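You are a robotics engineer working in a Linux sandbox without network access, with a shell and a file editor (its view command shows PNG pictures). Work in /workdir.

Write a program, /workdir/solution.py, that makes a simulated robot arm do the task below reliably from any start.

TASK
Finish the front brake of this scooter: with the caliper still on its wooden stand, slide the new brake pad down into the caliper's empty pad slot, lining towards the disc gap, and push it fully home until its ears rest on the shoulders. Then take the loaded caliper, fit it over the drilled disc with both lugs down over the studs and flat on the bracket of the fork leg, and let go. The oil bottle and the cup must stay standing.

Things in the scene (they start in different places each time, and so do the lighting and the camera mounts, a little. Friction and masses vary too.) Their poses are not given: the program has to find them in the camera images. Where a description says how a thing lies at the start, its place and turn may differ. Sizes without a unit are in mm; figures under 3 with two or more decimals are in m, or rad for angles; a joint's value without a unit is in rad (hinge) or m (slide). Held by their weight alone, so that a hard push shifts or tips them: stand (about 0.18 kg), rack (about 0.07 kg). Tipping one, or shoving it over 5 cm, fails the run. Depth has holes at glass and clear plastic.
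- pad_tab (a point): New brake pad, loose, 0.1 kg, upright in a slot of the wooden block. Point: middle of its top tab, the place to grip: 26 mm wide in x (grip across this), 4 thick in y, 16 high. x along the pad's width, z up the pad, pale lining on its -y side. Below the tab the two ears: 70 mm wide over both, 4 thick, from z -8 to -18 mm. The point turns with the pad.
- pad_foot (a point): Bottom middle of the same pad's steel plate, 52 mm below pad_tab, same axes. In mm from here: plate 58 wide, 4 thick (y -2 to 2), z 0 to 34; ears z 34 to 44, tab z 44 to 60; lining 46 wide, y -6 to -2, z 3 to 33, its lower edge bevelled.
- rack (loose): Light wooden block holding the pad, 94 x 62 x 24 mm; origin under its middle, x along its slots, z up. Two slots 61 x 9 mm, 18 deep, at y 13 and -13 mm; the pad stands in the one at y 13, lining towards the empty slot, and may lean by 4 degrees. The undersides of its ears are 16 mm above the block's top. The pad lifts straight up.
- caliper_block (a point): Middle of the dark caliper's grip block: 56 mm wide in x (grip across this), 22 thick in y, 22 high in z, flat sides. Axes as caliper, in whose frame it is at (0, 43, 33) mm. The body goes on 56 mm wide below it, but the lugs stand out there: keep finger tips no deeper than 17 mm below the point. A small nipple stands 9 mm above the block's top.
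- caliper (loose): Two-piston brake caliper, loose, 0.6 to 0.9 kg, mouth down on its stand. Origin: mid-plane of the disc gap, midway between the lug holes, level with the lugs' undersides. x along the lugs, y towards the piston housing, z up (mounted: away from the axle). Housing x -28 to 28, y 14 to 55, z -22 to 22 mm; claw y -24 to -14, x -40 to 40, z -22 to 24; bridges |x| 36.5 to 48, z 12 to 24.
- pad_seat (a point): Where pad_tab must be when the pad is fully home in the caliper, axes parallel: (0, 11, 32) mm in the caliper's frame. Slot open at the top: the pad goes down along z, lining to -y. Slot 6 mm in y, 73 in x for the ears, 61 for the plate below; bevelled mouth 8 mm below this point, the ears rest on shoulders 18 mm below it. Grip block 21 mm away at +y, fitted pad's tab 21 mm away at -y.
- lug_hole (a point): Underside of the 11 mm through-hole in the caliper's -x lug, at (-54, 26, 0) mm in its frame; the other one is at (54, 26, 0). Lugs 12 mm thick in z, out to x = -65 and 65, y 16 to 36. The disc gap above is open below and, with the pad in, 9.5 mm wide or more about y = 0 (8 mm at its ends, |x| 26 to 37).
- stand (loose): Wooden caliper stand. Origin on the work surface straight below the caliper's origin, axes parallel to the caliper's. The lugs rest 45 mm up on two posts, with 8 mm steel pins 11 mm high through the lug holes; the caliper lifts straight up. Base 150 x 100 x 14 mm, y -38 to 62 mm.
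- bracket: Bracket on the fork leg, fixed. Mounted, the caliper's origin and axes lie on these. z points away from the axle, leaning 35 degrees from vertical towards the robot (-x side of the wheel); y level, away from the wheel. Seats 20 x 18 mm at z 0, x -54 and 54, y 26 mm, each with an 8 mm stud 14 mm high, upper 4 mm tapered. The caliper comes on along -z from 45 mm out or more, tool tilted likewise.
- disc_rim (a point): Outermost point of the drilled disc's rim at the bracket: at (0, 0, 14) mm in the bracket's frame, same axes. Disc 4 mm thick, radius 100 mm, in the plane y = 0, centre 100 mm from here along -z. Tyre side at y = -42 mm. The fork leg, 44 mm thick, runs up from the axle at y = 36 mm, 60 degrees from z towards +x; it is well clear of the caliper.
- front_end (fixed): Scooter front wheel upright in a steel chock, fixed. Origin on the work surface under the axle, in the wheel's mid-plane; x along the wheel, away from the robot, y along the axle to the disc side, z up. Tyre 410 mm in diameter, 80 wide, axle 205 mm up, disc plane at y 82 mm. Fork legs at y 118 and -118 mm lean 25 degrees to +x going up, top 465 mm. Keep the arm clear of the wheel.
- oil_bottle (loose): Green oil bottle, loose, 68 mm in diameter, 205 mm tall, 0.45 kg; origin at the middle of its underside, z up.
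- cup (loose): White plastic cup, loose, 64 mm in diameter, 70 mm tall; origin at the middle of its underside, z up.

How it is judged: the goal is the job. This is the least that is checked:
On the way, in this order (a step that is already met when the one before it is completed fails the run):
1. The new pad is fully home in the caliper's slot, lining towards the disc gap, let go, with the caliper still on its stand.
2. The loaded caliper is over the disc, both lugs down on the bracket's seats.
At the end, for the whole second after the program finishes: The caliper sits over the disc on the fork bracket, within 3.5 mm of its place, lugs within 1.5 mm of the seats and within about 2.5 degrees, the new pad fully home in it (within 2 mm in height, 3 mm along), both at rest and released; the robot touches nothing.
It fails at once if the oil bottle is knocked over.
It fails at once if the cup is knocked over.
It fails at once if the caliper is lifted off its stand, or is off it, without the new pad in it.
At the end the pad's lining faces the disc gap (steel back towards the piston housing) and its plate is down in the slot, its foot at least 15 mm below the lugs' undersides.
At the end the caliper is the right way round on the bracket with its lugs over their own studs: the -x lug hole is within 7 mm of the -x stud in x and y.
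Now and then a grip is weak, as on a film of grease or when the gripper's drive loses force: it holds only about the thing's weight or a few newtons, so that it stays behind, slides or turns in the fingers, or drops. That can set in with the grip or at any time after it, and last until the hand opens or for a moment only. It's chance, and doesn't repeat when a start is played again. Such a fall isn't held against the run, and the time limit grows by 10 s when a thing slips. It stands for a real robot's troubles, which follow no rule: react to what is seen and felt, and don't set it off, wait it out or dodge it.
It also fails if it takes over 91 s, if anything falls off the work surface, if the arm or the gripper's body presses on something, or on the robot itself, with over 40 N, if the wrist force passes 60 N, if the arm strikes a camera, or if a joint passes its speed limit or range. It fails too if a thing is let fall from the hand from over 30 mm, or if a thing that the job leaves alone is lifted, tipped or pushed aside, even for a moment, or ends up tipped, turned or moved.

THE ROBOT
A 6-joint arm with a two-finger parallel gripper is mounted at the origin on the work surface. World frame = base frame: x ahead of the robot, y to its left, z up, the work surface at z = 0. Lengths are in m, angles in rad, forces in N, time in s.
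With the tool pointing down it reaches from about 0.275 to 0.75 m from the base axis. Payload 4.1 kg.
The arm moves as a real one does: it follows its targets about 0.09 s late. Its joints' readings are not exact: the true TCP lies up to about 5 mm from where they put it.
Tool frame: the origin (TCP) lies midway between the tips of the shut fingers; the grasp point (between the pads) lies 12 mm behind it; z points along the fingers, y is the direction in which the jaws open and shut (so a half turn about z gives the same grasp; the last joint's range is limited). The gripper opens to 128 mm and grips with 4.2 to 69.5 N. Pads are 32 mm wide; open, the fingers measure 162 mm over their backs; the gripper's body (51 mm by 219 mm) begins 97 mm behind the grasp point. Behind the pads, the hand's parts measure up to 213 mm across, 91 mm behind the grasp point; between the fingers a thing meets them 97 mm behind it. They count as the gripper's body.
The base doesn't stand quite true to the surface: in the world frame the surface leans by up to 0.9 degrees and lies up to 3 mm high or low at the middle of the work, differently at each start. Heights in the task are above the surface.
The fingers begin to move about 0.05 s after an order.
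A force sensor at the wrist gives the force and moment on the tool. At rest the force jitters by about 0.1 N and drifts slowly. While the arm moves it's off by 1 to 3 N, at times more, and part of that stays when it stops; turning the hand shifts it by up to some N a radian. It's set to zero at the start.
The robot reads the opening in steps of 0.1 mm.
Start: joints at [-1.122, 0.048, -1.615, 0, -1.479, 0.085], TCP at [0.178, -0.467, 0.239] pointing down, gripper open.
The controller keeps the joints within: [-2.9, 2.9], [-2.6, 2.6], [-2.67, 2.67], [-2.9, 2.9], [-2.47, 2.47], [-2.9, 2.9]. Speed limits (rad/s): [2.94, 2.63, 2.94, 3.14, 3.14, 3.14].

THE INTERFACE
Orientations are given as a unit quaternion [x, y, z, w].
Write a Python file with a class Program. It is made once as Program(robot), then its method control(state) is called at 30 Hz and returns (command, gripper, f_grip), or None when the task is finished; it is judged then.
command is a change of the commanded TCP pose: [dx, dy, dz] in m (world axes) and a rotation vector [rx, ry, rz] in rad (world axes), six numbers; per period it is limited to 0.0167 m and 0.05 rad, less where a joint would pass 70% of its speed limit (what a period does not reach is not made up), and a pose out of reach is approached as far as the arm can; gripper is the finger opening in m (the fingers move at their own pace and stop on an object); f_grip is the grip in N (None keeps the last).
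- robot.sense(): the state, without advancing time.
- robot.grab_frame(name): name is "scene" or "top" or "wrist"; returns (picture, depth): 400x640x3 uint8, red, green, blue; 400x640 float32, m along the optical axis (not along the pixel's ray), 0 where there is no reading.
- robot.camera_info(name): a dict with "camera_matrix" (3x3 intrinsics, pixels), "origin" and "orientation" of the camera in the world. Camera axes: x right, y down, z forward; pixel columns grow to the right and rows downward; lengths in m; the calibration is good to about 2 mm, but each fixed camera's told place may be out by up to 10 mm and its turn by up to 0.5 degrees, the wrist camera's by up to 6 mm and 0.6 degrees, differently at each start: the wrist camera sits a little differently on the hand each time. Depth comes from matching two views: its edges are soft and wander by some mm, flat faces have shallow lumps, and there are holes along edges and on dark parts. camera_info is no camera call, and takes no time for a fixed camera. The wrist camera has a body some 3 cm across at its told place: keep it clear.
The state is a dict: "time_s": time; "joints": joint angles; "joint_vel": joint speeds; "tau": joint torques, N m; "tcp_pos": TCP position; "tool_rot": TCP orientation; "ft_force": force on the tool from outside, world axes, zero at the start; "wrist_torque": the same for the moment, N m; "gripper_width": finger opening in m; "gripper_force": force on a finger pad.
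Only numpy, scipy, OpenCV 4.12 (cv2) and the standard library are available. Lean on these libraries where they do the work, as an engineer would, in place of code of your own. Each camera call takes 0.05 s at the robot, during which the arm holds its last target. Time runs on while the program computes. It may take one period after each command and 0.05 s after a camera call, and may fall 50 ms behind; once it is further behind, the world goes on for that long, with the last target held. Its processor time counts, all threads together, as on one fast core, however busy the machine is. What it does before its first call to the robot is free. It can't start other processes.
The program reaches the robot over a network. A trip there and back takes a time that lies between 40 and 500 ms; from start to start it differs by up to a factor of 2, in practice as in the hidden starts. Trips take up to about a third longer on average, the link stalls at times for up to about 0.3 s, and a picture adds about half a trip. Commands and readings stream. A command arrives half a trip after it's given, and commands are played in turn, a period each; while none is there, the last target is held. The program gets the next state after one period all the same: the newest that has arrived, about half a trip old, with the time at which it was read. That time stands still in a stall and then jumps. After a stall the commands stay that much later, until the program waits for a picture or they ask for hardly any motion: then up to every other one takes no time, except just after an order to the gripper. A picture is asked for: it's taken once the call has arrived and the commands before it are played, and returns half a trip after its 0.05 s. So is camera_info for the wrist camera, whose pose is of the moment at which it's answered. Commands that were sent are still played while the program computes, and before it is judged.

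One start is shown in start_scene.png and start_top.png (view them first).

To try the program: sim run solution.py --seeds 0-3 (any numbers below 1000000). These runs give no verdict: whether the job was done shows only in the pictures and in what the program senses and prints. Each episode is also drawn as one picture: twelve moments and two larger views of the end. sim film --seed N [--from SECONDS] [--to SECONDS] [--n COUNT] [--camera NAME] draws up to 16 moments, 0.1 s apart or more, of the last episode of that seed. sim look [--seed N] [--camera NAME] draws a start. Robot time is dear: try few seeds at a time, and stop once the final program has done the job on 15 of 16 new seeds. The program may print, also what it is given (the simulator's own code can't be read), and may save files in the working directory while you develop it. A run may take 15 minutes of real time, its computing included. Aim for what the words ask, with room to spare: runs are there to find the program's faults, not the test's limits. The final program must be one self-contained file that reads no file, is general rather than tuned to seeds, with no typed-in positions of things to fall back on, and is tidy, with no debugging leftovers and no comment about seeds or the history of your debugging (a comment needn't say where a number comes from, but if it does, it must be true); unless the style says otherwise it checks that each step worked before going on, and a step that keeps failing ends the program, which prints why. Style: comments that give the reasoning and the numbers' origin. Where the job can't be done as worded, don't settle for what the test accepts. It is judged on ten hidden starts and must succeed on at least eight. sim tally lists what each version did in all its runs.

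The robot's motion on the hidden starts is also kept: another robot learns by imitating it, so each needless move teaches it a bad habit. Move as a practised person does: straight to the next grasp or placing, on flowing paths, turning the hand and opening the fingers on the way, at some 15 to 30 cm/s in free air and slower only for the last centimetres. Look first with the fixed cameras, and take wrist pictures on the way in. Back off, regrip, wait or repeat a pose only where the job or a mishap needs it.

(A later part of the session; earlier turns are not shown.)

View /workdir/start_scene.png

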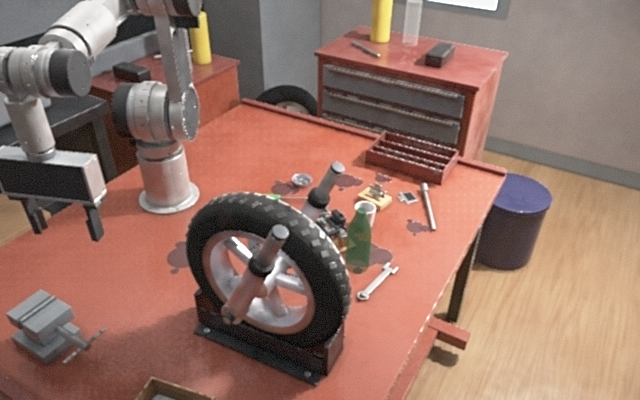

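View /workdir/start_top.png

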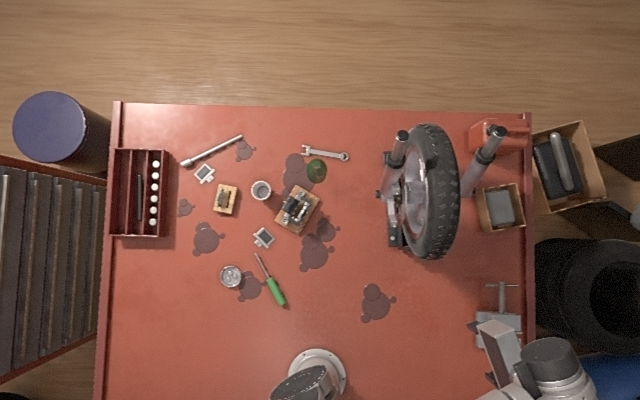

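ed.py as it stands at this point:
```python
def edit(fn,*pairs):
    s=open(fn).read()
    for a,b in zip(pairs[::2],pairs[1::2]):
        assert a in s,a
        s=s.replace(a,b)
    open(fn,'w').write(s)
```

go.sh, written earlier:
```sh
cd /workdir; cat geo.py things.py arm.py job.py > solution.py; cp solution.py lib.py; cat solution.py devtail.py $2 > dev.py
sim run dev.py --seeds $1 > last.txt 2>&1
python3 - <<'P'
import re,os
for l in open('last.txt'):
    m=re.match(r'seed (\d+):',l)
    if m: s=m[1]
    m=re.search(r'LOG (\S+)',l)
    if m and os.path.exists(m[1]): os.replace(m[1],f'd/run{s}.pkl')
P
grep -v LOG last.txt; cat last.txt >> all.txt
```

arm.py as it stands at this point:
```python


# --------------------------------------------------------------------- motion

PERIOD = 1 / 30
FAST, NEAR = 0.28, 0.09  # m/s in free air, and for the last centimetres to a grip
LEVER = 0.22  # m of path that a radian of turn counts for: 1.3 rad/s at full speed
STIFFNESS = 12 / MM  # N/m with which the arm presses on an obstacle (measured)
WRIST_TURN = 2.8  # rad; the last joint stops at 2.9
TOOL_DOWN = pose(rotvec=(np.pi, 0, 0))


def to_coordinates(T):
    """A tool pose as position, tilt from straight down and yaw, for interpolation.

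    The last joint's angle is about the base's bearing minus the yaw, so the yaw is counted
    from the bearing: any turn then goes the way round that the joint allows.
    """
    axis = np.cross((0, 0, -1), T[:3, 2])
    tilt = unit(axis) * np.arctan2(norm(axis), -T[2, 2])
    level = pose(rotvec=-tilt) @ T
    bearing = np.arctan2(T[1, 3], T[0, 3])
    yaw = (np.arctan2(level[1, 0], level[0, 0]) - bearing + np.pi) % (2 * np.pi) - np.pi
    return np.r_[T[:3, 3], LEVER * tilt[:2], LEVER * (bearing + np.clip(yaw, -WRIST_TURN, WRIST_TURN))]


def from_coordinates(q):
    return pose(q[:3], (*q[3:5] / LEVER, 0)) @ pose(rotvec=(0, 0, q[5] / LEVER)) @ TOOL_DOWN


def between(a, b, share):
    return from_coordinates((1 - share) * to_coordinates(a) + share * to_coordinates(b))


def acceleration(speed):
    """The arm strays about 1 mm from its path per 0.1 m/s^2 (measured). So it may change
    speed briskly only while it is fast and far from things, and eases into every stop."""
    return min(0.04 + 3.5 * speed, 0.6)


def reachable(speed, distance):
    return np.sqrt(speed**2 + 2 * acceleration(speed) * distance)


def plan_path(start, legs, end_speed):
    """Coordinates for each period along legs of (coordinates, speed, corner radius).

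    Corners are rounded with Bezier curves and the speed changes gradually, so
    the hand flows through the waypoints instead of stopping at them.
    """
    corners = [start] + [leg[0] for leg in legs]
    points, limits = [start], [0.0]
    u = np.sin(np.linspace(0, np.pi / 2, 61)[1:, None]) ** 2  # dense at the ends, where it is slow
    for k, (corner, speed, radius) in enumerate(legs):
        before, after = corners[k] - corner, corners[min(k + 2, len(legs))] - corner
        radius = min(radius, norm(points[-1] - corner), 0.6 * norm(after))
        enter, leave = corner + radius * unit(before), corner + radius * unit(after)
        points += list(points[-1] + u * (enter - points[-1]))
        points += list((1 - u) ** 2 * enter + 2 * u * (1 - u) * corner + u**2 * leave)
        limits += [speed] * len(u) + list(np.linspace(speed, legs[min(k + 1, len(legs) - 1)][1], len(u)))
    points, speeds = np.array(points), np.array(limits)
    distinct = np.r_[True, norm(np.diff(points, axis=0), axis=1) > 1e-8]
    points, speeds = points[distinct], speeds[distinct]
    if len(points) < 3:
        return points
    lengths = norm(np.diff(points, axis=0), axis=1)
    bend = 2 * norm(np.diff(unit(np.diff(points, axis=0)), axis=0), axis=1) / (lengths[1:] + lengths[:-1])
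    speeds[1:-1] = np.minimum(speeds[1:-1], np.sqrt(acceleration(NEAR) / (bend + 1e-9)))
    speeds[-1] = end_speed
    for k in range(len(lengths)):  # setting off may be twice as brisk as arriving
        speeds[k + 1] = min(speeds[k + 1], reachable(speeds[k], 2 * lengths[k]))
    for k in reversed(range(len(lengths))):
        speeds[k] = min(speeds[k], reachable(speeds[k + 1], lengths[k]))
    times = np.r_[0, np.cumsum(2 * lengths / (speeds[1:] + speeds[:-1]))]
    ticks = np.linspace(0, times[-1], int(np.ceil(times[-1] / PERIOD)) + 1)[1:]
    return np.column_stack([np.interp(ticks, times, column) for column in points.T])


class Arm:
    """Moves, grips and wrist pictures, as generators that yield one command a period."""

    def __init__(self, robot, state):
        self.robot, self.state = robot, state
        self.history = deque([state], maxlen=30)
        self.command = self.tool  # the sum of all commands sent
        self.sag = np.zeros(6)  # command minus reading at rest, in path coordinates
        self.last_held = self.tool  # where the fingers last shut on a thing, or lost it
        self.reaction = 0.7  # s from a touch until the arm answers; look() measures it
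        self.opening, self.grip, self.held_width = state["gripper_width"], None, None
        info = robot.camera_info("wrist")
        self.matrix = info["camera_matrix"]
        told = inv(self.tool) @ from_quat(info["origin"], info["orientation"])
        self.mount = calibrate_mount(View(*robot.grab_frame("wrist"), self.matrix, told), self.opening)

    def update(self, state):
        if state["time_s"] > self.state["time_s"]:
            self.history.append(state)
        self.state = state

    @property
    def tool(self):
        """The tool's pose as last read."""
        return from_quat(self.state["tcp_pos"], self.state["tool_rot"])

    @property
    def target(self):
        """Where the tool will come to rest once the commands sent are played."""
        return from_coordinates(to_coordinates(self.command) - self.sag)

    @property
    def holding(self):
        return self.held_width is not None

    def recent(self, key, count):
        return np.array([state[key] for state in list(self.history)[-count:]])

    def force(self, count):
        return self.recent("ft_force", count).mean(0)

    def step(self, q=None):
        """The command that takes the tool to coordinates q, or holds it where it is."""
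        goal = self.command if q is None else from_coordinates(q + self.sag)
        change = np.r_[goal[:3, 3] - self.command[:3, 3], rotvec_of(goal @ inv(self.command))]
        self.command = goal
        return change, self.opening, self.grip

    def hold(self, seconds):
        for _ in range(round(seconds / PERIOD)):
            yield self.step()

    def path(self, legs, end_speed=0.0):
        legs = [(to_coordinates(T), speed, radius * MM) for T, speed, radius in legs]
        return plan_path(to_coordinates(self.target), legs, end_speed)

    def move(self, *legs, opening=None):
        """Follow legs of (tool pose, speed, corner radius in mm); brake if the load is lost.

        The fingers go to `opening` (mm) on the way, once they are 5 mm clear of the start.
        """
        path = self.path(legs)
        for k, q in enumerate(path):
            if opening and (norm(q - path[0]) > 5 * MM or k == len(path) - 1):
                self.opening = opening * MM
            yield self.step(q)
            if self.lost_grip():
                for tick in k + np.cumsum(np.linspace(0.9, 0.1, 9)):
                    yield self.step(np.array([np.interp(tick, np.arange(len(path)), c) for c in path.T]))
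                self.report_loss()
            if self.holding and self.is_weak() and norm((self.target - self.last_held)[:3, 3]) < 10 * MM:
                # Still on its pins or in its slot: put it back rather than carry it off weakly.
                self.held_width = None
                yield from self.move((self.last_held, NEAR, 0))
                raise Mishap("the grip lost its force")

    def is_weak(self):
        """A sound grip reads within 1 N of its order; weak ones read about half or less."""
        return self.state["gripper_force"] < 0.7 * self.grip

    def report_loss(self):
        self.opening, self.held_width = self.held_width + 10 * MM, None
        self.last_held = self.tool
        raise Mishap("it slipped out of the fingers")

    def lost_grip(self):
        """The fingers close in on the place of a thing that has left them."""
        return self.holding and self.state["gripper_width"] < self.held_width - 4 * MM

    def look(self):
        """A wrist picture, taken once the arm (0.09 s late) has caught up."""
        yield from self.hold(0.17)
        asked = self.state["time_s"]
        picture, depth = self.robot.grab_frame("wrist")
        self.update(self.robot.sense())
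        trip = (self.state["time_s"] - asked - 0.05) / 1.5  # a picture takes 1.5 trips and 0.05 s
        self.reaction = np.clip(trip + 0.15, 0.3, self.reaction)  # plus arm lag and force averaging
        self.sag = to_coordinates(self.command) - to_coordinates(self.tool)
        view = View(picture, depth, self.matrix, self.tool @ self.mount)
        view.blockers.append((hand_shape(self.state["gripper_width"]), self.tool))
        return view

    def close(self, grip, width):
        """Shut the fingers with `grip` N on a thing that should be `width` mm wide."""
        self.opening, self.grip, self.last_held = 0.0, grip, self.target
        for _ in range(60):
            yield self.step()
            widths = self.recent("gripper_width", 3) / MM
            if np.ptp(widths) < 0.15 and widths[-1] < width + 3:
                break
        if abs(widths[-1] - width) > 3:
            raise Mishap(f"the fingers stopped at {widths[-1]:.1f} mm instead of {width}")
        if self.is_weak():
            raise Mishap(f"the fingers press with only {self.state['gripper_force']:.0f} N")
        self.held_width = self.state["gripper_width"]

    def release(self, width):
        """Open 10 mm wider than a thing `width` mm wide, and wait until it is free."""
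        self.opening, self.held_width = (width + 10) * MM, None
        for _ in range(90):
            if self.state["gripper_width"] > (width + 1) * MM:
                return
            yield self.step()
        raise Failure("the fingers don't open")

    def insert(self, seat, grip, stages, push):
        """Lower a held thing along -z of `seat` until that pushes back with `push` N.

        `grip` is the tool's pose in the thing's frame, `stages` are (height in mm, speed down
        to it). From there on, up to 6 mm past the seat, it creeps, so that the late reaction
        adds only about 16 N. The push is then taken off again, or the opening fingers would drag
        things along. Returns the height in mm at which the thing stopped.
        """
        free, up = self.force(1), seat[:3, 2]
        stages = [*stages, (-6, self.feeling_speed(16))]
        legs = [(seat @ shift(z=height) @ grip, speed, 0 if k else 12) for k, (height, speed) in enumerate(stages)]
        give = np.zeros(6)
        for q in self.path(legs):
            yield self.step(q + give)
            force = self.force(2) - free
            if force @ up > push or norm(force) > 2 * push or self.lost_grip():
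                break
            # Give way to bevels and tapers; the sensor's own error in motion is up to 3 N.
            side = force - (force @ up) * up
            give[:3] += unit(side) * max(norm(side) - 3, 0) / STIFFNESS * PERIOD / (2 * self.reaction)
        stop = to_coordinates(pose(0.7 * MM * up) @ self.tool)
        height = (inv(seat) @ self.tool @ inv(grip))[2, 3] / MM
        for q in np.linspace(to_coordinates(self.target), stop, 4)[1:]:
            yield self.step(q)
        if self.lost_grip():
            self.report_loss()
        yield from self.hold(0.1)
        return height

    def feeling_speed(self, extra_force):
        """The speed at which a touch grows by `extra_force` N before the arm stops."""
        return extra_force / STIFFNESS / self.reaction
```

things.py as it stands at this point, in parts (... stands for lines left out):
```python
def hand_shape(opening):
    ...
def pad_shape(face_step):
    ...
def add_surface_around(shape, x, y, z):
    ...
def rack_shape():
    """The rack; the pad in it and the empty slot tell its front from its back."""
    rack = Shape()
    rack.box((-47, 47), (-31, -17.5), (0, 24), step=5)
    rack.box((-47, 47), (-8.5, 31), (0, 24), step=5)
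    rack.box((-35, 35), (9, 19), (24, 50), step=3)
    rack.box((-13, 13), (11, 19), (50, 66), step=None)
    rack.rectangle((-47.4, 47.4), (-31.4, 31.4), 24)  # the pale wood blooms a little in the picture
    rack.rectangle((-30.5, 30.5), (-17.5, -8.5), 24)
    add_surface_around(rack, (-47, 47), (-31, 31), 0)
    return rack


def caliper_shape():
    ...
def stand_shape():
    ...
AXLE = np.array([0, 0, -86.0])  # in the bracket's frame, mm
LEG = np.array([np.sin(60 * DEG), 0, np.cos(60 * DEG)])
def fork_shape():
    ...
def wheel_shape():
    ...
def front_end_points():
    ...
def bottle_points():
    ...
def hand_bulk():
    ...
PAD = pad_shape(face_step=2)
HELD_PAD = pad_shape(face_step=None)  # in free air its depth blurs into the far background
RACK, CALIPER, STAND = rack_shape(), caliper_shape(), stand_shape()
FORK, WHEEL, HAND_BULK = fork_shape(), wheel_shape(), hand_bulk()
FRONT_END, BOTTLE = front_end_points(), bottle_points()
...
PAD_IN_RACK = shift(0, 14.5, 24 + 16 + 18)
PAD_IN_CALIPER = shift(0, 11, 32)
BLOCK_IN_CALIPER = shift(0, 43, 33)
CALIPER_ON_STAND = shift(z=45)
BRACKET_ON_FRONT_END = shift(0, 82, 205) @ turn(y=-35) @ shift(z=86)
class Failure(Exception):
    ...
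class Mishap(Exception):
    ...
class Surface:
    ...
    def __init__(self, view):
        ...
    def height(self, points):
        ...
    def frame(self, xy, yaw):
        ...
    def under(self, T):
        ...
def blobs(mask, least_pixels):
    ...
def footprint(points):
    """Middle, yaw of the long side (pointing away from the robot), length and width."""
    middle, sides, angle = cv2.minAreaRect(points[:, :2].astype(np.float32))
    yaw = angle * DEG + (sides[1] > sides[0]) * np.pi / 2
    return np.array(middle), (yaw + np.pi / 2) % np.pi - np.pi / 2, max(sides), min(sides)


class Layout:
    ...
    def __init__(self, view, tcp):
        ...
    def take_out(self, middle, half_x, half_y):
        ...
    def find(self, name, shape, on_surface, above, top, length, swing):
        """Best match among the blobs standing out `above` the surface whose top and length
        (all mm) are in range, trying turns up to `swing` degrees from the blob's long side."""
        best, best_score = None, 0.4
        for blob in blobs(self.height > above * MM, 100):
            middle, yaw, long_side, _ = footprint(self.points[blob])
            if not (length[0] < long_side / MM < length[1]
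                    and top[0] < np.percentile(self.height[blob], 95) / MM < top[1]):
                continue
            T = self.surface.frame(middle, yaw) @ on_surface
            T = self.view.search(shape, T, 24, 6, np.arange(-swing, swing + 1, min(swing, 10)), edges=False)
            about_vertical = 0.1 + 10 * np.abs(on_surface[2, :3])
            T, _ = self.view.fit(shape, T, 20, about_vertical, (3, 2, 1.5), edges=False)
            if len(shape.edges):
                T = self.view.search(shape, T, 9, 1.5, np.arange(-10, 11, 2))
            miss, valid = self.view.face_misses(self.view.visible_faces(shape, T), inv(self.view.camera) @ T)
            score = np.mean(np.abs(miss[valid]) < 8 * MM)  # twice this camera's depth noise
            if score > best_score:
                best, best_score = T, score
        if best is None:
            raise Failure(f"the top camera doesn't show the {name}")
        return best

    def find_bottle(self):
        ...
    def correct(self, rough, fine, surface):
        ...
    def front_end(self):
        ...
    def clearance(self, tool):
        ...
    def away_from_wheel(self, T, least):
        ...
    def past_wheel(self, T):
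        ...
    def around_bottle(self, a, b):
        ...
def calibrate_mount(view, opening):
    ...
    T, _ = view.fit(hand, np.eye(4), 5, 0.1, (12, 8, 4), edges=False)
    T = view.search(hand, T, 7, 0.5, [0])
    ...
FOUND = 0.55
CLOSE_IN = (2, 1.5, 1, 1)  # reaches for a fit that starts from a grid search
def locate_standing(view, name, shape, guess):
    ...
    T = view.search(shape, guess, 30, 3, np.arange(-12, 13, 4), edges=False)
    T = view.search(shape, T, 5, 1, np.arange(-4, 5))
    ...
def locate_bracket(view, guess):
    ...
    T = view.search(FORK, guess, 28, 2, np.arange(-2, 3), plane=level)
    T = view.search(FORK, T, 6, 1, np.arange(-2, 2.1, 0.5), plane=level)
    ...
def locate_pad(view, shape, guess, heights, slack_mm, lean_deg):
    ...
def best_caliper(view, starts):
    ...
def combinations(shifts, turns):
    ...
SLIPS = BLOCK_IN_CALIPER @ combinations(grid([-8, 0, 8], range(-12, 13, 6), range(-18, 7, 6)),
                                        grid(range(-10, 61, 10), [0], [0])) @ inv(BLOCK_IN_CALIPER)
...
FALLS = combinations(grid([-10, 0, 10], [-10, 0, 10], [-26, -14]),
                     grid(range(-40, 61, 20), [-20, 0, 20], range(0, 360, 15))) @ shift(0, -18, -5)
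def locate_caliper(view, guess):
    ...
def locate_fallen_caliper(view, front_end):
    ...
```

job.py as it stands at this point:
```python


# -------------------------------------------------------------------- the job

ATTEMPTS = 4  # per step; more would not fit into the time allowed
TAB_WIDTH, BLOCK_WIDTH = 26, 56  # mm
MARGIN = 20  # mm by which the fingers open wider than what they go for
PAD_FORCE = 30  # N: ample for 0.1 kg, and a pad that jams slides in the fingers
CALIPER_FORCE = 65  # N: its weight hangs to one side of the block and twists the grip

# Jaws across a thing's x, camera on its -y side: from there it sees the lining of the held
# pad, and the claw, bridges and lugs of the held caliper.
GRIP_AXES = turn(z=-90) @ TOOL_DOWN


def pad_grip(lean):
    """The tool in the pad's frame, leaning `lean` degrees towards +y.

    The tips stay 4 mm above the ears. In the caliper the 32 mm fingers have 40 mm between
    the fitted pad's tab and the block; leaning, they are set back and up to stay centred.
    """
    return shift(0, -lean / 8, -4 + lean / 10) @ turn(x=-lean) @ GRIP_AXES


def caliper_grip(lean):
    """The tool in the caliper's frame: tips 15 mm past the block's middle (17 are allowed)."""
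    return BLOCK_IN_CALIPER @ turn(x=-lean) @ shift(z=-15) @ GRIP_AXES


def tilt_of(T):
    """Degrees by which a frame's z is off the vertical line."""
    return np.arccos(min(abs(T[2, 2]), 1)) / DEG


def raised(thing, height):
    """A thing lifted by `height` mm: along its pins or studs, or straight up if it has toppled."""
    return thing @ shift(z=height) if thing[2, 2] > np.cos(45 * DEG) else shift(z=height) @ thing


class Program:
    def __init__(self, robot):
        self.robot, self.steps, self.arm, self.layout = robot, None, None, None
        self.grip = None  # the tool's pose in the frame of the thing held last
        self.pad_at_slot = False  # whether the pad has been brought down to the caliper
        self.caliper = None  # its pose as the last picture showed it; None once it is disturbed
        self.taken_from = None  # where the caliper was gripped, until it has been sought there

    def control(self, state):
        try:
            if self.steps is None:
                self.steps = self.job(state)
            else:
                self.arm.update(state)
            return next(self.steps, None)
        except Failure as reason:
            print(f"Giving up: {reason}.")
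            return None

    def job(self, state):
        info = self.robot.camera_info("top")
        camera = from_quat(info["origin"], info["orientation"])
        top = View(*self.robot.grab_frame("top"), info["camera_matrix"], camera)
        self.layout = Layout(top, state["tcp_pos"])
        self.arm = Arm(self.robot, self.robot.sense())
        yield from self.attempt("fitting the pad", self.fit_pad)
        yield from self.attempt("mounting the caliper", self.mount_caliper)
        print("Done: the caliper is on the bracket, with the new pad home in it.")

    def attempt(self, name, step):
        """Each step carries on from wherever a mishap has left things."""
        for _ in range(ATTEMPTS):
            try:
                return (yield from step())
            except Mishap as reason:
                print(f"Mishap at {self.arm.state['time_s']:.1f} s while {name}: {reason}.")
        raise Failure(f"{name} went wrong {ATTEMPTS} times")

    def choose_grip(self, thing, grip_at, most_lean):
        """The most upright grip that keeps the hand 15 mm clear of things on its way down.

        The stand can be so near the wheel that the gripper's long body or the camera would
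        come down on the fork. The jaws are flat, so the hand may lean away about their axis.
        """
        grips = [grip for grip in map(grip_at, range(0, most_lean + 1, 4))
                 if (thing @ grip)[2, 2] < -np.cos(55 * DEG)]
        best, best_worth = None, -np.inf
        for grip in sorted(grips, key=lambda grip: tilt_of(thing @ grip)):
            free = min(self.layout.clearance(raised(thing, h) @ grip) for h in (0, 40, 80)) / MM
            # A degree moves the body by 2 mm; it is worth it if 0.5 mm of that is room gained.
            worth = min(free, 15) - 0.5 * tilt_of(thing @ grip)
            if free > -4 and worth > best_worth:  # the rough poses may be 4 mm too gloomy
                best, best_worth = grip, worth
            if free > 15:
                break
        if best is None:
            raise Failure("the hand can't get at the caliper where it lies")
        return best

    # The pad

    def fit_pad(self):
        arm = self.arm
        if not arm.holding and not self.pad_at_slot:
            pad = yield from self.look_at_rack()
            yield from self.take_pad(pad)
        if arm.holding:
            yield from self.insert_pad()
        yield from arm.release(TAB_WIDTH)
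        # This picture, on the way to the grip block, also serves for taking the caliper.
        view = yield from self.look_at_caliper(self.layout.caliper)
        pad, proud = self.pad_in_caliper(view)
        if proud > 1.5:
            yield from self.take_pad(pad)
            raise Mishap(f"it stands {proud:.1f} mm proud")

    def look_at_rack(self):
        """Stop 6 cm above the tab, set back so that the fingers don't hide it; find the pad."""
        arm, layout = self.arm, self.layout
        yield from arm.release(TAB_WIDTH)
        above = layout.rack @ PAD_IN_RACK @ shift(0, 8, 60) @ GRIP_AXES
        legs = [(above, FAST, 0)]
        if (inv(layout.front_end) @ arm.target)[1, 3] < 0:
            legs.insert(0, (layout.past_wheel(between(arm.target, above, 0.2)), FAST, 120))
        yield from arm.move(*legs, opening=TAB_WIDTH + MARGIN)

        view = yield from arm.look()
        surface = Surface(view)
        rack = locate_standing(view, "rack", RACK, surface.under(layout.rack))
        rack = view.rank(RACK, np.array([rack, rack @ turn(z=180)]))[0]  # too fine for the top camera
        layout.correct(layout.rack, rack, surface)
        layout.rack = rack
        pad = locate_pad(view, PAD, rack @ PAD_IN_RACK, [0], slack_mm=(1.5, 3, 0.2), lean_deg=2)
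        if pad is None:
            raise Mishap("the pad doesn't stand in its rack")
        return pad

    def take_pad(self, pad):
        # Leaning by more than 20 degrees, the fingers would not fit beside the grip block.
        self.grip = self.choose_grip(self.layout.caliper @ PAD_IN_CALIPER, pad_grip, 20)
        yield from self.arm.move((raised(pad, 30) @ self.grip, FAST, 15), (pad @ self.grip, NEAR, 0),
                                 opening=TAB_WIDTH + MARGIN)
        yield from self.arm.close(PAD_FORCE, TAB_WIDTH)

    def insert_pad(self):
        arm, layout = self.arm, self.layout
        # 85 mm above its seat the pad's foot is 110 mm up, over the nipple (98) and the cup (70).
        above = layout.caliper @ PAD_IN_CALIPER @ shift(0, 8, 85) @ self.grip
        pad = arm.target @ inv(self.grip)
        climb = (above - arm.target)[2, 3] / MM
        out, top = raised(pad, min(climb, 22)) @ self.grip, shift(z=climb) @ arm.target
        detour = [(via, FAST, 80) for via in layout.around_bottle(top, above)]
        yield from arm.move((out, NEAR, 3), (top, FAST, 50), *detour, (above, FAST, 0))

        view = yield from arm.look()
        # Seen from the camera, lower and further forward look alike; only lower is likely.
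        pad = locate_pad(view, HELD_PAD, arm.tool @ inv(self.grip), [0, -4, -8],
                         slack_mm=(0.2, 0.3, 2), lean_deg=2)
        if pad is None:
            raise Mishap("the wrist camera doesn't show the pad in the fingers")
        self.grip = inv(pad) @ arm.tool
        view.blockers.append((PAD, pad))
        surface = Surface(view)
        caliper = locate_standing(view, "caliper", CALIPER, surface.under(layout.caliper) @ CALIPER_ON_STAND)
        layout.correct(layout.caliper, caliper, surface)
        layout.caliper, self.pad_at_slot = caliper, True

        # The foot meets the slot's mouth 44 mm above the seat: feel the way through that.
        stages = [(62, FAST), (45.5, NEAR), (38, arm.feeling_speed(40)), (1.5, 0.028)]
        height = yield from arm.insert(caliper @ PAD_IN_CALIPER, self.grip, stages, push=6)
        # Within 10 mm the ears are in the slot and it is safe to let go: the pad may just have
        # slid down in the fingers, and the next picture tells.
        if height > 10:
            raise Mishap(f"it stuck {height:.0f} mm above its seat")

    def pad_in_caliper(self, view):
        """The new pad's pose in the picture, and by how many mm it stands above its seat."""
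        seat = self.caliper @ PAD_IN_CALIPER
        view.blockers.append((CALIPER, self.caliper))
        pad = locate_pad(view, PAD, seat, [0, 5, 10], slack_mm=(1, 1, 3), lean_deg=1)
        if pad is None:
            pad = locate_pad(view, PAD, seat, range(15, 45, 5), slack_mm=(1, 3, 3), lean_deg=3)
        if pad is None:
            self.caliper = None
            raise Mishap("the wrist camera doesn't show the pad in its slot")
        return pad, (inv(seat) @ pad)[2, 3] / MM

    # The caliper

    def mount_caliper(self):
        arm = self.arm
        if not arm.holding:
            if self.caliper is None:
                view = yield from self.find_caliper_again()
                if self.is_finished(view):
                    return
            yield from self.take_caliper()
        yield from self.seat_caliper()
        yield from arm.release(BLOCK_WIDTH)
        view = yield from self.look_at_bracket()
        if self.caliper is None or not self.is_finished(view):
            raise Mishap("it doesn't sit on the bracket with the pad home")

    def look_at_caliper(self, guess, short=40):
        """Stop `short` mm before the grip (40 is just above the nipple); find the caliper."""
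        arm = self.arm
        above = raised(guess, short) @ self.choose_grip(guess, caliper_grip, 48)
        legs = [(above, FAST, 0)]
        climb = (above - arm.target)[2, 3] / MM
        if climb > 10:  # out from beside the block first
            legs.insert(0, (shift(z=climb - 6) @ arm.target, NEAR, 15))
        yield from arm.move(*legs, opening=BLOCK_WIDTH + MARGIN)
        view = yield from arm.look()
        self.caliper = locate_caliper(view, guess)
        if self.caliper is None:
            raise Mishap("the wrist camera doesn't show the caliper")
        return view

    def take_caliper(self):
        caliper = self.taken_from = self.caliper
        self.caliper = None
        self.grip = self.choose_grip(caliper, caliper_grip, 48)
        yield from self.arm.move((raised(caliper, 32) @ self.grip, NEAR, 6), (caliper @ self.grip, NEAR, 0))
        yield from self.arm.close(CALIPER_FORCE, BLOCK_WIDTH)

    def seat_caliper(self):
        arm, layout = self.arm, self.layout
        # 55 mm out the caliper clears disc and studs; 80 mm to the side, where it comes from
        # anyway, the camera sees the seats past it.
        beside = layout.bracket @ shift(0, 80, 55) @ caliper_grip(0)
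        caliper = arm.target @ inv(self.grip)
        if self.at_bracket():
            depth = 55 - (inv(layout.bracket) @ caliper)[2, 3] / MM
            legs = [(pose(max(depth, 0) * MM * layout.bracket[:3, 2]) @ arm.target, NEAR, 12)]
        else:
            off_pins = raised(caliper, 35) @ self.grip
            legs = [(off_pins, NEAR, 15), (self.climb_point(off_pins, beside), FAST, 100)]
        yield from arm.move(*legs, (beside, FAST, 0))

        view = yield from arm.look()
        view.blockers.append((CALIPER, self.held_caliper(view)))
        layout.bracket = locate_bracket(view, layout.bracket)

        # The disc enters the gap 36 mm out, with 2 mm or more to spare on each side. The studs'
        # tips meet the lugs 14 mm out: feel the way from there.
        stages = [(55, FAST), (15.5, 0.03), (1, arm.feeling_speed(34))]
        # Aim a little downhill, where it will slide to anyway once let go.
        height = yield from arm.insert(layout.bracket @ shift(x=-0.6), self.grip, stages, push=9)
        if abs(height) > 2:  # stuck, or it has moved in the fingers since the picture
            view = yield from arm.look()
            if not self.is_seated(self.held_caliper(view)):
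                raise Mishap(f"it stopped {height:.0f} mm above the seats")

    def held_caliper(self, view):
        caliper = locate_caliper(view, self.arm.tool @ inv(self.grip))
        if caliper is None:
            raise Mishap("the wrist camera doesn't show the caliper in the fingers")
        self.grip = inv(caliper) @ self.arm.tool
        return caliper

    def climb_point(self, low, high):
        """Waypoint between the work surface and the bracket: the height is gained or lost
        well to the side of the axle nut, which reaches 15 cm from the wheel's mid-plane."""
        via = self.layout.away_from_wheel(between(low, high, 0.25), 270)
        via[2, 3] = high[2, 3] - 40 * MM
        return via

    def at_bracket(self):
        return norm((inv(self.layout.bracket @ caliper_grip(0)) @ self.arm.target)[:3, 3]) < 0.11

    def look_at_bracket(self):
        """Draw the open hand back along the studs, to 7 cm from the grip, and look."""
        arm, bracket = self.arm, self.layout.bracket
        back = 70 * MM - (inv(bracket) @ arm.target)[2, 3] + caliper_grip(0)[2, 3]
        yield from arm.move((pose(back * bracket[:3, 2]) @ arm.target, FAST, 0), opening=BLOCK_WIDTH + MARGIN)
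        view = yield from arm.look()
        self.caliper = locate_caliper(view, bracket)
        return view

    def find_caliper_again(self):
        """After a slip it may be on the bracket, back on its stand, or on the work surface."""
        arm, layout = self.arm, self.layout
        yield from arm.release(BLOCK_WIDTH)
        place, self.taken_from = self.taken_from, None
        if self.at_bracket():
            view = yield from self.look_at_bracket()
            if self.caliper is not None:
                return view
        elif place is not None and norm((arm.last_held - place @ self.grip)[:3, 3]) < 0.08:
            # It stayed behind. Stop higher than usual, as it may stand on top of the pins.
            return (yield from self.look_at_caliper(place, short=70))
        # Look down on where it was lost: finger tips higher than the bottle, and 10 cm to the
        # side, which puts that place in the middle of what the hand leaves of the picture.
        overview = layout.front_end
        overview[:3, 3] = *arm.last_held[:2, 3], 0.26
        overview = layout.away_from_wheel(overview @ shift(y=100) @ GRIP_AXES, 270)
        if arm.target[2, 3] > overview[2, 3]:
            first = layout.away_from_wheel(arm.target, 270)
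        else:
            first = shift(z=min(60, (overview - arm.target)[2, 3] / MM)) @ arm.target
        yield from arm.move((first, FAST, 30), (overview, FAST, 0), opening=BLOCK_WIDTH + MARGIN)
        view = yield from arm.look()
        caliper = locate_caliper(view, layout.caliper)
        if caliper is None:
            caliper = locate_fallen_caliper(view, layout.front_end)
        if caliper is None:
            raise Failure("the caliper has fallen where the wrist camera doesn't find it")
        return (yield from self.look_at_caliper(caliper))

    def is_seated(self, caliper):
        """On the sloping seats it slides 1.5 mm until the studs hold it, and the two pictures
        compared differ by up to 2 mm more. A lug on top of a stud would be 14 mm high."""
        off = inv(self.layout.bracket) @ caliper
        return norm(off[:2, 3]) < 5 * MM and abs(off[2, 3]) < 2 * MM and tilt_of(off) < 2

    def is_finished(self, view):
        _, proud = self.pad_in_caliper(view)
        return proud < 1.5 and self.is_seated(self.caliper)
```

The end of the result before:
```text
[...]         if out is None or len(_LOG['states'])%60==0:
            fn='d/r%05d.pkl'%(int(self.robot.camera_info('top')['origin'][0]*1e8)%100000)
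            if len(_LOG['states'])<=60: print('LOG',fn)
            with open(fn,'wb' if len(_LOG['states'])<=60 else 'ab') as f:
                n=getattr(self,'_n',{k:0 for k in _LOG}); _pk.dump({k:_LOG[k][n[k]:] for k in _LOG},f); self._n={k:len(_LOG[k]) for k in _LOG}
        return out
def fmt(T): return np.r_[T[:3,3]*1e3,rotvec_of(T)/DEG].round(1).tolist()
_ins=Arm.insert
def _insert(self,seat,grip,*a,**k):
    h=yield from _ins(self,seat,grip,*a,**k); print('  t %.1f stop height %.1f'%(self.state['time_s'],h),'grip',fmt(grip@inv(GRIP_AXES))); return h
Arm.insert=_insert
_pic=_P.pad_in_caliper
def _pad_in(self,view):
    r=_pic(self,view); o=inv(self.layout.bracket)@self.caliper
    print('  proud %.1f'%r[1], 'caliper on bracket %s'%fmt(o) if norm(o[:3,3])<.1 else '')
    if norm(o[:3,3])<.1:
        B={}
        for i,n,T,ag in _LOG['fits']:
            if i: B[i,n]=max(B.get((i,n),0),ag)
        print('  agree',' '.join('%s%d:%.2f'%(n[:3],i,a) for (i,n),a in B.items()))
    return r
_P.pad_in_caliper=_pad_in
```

```bash
cd /workdir && sed -n '/Depth lumps are shared/,$p' geo.py; sed -n 1,25p things.py; sed -n '/def find_bottle/,$p' things.py; awk 'length>110{print FILENAME": "FNR}' geo.py things.py arm.py job.py
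```

```text
                # Depth lumps are shared by neighbouring points, hence their low weight.
                terms = [(faces[:, :3], faces[:, 3:] / pixel, miss / pixel, valid * 0.1, 1.5 * reach)]
                if edges:
                    miss, strength, pull = self.edge_misses(lines, C, reach)
                    agree = min(agree, np.mean((np.abs(miss) < 1) & (strength > 0.1)))
                    terms.append((lines[:, :3], pull, miss, strength, 0.5 * reach))
                off = inv(guess) @ T
                H, g = np.diag(prior), -prior * np.r_[off[:3, 3], rotvec_of(off)]
                for points, pull, miss, weight, scale in terms:
                    J = np.hstack([pull, np.cross(points, pull)])
                    weight = weight / (1 + (miss / scale) ** 2) ** 2
                    H, g = H + J.T @ (J * weight[:, None]), g + J.T @ (weight * miss)
                step = np.linalg.solve(H, g)
                T = T @ pose(step[:3], step[3:])
        return T, float(agree)


# --------------------------------------------------------------------- things
# Sizes are the task's unless marked "measured": those come from wrist close-ups.

def hand_shape(opening):
    """The fingers and the near rim of the gripper's body, in the tool frame (measured)."""
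    hand, half = Shape(), opening / MM / 2
    for s in (-1, 1):
        face, joint, back = s * half, s * (half + 9), s * (half + 15.5)
        hand.box((-14.4, 14.4), (face, joint), (-57.8, 0), step=None)
        hand.box((-15.5, 15.5), (joint, back), (-103, 0), step=None)
        hand.line((15.5, s * (half + 17.6), -80), (15.5, back, 0), (15.5, joint, 0))
        hand.line((14.4, joint, 0), (14.4, face, 0))
        hand.line((14.4, joint, -57.8), (14.4, face, -57.8))
        hand.line((-14.4, face, 0), (-14.4, face, -45))
        hand.add_faces(grid([-8, 6, 8, 10, 12], [face + s * 5, face + s * 6.5], [-57.8]), (0, 0, -1))
    hand.box((-25.3, 25.3), (-109, 109), (-150, -116), step=7, margin=9)
    hand.line((25.3, -half, -116), (25.3, half, -116))
    return hand


def pad_shape(face_step):
    """The new pad, in the frame of pad_tab."""
    pad = Shape()
    def find_bottle(self):
        """The clear bottle is a green hole in the depth; returns its x, y, or None."""
        # It is 20 pixels wide; the holes along depth edges are much narrower.
        wide = cv2.morphologyEx((self.view.depth == 0).astype(np.uint8), cv2.MORPH_OPEN, np.ones((11, 11)))
        redness = cv2.cvtColor(self.view.picture, cv2.COLOR_RGB2Lab)[..., 1]
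        holes = blobs(wide > 0, 250)
        if not holes:
            return None
        v, u = np.nonzero(min(holes, key=lambda hole: np.percentile(redness[hole], 10)))
        eye = self.view.camera[:3, 3]
        ray = self.view.camera[:3, :3] @ inv(self.view.matrix) @ (u.mean(), v.mean(), 1)
        return (eye + ray * (0.09 - eye[2]) / ray[2])[:2]  # its bulk is about 9 cm up

    def correct(self, rough, fine, surface):
        """Move everything by the error that the wrist camera found for one thing, and stand
        it on the surface seen there: the top camera's error is nearly the same all over."""
        error = pose((*(fine - rough)[:2, 3], 0))
        self.rack = surface.under(error @ self.rack)
        self.caliper = surface.under(error @ self.caliper) @ CALIPER_ON_STAND
        place = (error @ self.bracket)[:2, 3]  # seen up there; don't let a change of tilt move it
        self.bracket = surface.under(error @ self.front_end) @ BRACKET_ON_FRONT_END
        self.bracket[:2, 3] = place
        if self.bottle is not None:
            self.bottle = self.bottle + error[:2, 3]

    @property
    def front_end(self):
        return self.bracket @ inv(BRACKET_ON_FRONT_END)

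    def clearance(self, tool):
        """Distance from the hand at this pose to the things tall enough to meet its body."""
        points = apply(self.bracket, FRONT_END)
        if self.bottle is not None:
            points = np.vstack([points, BOTTLE + (*self.bottle, 0)])
        return HAND_BULK.distance(apply(inv(tool), points))

    def away_from_wheel(self, T, least):
        """The pose, moved sideways if it is nearer than `least` mm to the wheel's mid-plane."""
        lack = least * MM - (inv(self.front_end) @ T)[1, 3]
        return pose(max(lack, 0) * self.front_end[:3, 1]) @ T

    def past_wheel(self, T):
        """The pose, moved to where the hand crosses the wheel's plane 12 cm off the tyre.

        That is in front of the tyre, or higher up around it if the gap to the robot is so
        narrow that the gripper's body would come near the shoulder.
        """
        for rise in range(5, 50, 5):
            position = (self.front_end @ shift(0, 10, 205) @ turn(y=rise) @ shift(-205 - 120))[:3, 3]
            if position[0] > 0.25 or norm(position[:2]) > 0.32:
                break
        return pose(position, rotvec_of(T))

    def around_bottle(self, a, b):
        """A waypoint, in a list, if the way from a to b passes the bottle too closely."""
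        if self.bottle is None:
            return []
        room = 0.12  # the bottle's radius, half a pad, and 5 cm for errors and the rounded corner
        way = (b - a)[:2, 3]
        share = (self.bottle - a[:2, 3]) @ way / (way @ way + 1e-9)
        aside = a[:2, 3] + share * way - self.bottle
        if not 0 < share < 1 or norm(aside) > room:
            return []
        return [pose((*(room - norm(aside)) * unit(aside), 0)) @ between(a, b, share)]


def calibrate_mount(view, opening):
    """The wrist camera's true pose on the hand, from how it sees the hand itself.

    `view` has the told mount as its pose, which may be out by 6 mm: more than any fit allows.
    """
    hand = hand_shape(opening)
    T, _ = view.fit(hand, np.eye(4), 5, 0.1, (12, 8, 4), edges=False)
    T = view.search(hand, T, 7, 0.5, [0])
    T, agree = view.fit(hand, T, 4, 0.4, (4, 3, 2, 1.5, 1, 1))
    if agree < 0.5:
        raise Failure("the wrist camera doesn't show the fingers where they should be")
    return inv(T) @ view.camera


# Share of a shape's features that must agree with the picture. Right fits measured 0.7 to 1;
# glints and shadows hide the rest.
FOUND = 0.55
CLOSE_IN = (2, 1.5, 1, 1)  # reaches for a fit that starts from a grid search


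def locate_standing(view, name, shape, guess):
    """Fine pose of a thing whose height and tilt are already known from the surface."""
    T = view.search(shape, guess, 30, 3, np.arange(-12, 13, 4), edges=False)
    T = view.search(shape, T, 5, 1, np.arange(-4, 5))
    T, agree = view.fit(shape, T, np.array([3, 3, 0.2]), np.array([0.03, 0.03, 2]), CLOSE_IN)
    if agree < FOUND:
        raise Mishap(f"the wrist camera doesn't show the {name}")
    return T


def locate_bracket(view, guess):
    """The surface gives the bracket's height and tilt, so only level errors are searched."""
    level = turn(y=35)
    T = view.search(FORK, guess, 28, 2, np.arange(-2, 3), plane=level)
    T = view.search(FORK, T, 6, 1, np.arange(-2, 2.1, 0.5), plane=level)
    T, agree = view.fit(FORK, T, 4, np.array([0.5, 0.2, 1]), (4, 3, 3, 2, *CLOSE_IN))
    if agree < FOUND:
        raise Mishap("the wrist camera doesn't show the bracket")
    return T


def locate_pad(view, shape, guess, heights, slack_mm, lean_deg):
    """The pad at one of `heights` (mm along its z) from the guess, or None.

    It is too thin for depth to find, so fits start from each height in turn.
    """
    best, best_agree = None, FOUND
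    for height in heights:
        T, agree = view.fit(shape, guess @ shift(z=height), np.array(slack_mm),
                            np.array([lean_deg, 0.3, 0.7]), (3, *CLOSE_IN))
        if agree > best_agree:
            best, best_agree = T, agree + 0.1  # earlier heights are likelier: beat them clearly
    return best


def best_caliper(view, starts):
    """The best fit of the caliper from several starting poses; None if none holds."""
    best, best_agree = None, FOUND
    for T in starts:
        T, _ = view.fit(CALIPER, T, 8, 10, (8, 5, 3), edges=False)
        T = view.search(CALIPER, T, 11, 1, np.arange(-6, 7, 2))
        T, agree = view.fit(CALIPER, T, 3, 3, (2, *CLOSE_IN))
        if agree > best_agree and len(view.visible(CALIPER, T, CALIPER.edges)) > len(CALIPER.edges) / 3:
            best, best_agree = T, agree
    return best


def combinations(shifts, turns):
    """Every shift (mm) with every turn (degrees), as an array of poses."""
    shifts, turns = np.array([shift(*s) for s in shifts]), np.array([turn(*t) for t in turns])
    return (shifts[:, None] @ turns).reshape(-1, 4, 4)


# A caliper that gives in the fingers slides along them and swings, claw down, about its block.
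SLIPS = BLOCK_IN_CALIPER @ combinations(grid([-8, 0, 8], range(-12, 13, 6), range(-18, 7, 6)),
                                        grid(range(-10, 61, 10), [0], [0])) @ inv(BLOCK_IN_CALIPER)
# A fallen one may face any way, but can be taken again only if it lies roughly upright.
FALLS = combinations(grid([-10, 0, 10], [-10, 0, 10], [-26, -14]),
                     grid(range(-40, 61, 20), [-20, 0, 20], range(0, 360, 15))) @ shift(0, -18, -5)


def locate_caliper(view, guess):
    return best_caliper(view, view.rank(CALIPER, guess @ SLIPS)[:2])


def locate_fallen_caliper(view, front_end):
    """Search the grey heaps on the work surface, away from the chock and the robot's base."""
    points = view.cloud()
    height = Surface(view).height(points) / MM
    grey = norm(cv2.cvtColor(view.picture, cv2.COLOR_RGB2Lab)[..., 1:] - 128.0, axis=-1) < 18
    in_the_open = (apply(inv(front_end), points)[..., 1] > 60 * MM) & (norm(points, axis=-1) > 0.25)
    heaps = [points[blob] for blob in blobs(grey & in_the_open & (height > 16) & (height < 140), 600)]
    return best_caliper(view, [T for heap in heaps if 80 < footprint(heap)[2] / MM < 170
                               for T in view.rank(CALIPER, pose(heap.mean(0)) @ FALLS)[:8]])
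arm.py: 214
```

```bash
cd /workdir && python3 - <<'P'
from ed import edit
edit('arm.py',
'def plan_path(start, legs, end_speed):','def plan_path(start, legs):',
'speeds[-1] = end_speed','speeds[-1] = 0.0',
'def path(self, legs, end_speed=0.0):','def path(self, legs):',
'legs, end_speed)\n\n    def move','legs)\n\n    def move',
'''        legs = [(seat @ shift(z=height) @ grip, speed, 0 if k else 12) for k, (height, speed) in enumerate(stages)]
''','''        legs = [(seat @ shift(z=height) @ grip, speed, 0 if k else 12)  # only the first is a corner
                for k, (height, speed) in enumerate(stages)]
''',
'''"""Open 10 mm wider than a thing `width` mm wide, and wait until it is free."""
        self.opening, self.held_width = (width + 10) * MM, None''',
'''"""Open at least 10 mm wider than a thing `width` mm wide, and wait until it is free."""
        self.opening, self.held_width = max(self.opening, (width + 10) * MM), None''')
edit('things.py',
'''away from the robot), length and width."""''','''away from the robot) and length."""''',
'max(sides), min(sides)','max(sides)',
'middle, yaw, long_side, _ =','middle, yaw, long_side =',
'Right fits measured 0.7 to 1;','Right fits measured 0.6 to 1;',
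'(24, 50), step=3)\n','(24, 50), step=3)  # the pad, as thick as blurred depth shows it\n',
'(50, 66), step=None)\n','(50, 66), step=None)  # its tab\n',
'out by 6 mm: more than any fit allows.',"out by 6 mm: four times the parts' play.")
edit('job.py',
'''PAD_FORCE = 30''','''LANE = 270  # mm from the wheel's mid-plane: the axle nut reaches 155, a held caliper 70 towards it
PAD_FORCE = 30''',
'''the height is gained or lost
        well to the side of the axle nut, which reaches 15 cm from the wheel's mid-plane."""''',
'''the height is gained well to the
        side of the axle nut and the fork leg."""''',
'''    def at_bracket(self):
''','''    def at_bracket(self):
        """Whether the hand is at the seats or at the stop before them, which is 10 cm off."""
''')
s=open('job.py').read(); print(s.count(', 270)')); open('job.py','w').write(s.replace(', 270)',', LANE)'))
P
awk 'length>110{print FILENAME": "FNR}' geo.py things.py arm.py job.py; sh go.sh 200-203
```

```text
3
seed 200: ran (34.55 s, 1.13 s of it while the program computed)
  peaks (forces smoothed over 0.04 s; joint_speed as a share of its limit): {'wrist_N': 30.46, 'joint_speed': 0.37}
  printed:
      t 16.8 stop height -0.5 grip [-0.0, 0.1, -3.5, 1.1, 0.0, 0.1]
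      proud -0.2 
      t 30.5 stop height 0.7 grip [-0.3, 43.4, 17.6, 0.2, -0.0, 0.2]
      proud -0.8 caliper on bracket [-4.0, -0.0, 0.3, -0.3, 0.2, -0.4]
      agree han1:0.93 RAC2:0.95 PAD2:0.75 HEL3:0.96 CAL3:0.86 CAL4:0.88 PAD4:0.94 CAL5:0.88 FOR5:0.84 CAL6:0.90 PAD6:0.82
    Done: the caliper is on the bracket, with the new pad home in it.
seed 201: ran (35.88 s, 1.17 s of it while the program computed)
  peaks (forces smoothed over 0.04 s; joint_speed as a share of its limit): {'wrist_N': 18.06, 'joint_speed': 0.46}
  printed:
      t 17.5 stop height -1.0 grip [-0.0, -0.0, -3.4, -0.4, -0.0, 0.3]
      proud -0.9 
      t 31.8 stop height -0.8 grip [-0.2, 43.0, 18.1, -0.1, -0.1, -0.1]
      proud -1.7 caliper on bracket [-1.4, -1.0, 0.2, -0.7, 0.3, 0.1]
      agree han1:0.97 RAC2:0.96 PAD2:0.86 HEL3:1.00 CAL3:0.93 CAL4:0.91 PAD4:0.91 CAL5:0.81 FOR5:0.86 CAL6:0.86 PAD6:0.89
    Done: the caliper is on the bracket, with the new pad home in it.
seed 202: ran (39.92 s, 1.17 s of it while the program computed)
  peaks (forces smoothed over 0.04 s; joint_speed as a share of its limit): {'wrist_N': 29.05, 'joint_speed': 0.32}
  printed:
      t 19.5 stop height -0.3 grip [-0.0, -0.6, -4.0, -5.3, 0.0, -0.0]
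      proud -0.3 
      t 35.4 stop height -0.7 grip [-0.6, 42.8, 18.8, -0.1, 0.0, -0.2]
      proud -1.0 caliper on bracket [-0.6, -0.9, 0.1, -0.6, 0.3, 0.1]
      agree han1:0.98 RAC2:0.95 PAD2:0.69 HEL3:0.93 CAL3:0.74 CAL4:0.82 PAD4:0.86 CAL5:0.87 FOR5:0.78 CAL6:0.85 PAD6:0.81
    Done: the caliper is on the bracket, with the new pad home in it.
seed 203: ran (38.61 s, 1.16 s of it while the program computed)
  peaks (forces smoothed over 0.04 s; joint_speed as a share of its limit): {'wrist_N': 23.77, 'joint_speed': 0.28}
  printed:
      t 19.0 stop height -0.2 grip [-0.0, 0.0, -3.6, 0.3, 0.0, -0.0]
      proud -0.3 
      t 34.2 stop height 0.1 grip [-0.4, 43.1, 17.2, -0.3, 0.5, 0.1]
      proud -1.3 caliper on bracket [-3.2, 0.0, -0.1, 0.2, -0.1, -0.3]
      agree han1:0.98 RAC2:0.91 PAD2:0.85 HEL3:0.91 CAL3:0.94 CAL4:0.92 PAD4:0.91 CAL5:0.87 FOR5:0.87 CAL6:0.89 PAD6:0.75
    Done: the caliper is on the bracket, with the new pad home in it.
seed 200 drawn, picture: /workdir/pics/film_108_200.png
seed 201 drawn, picture: /workdir/pics/film_108_201.png
seed 202 drawn, picture: /workdir/pics/film_108_202.png
seed 203 drawn, picture: /workdir/pics/film_108_203.png
4 run
```

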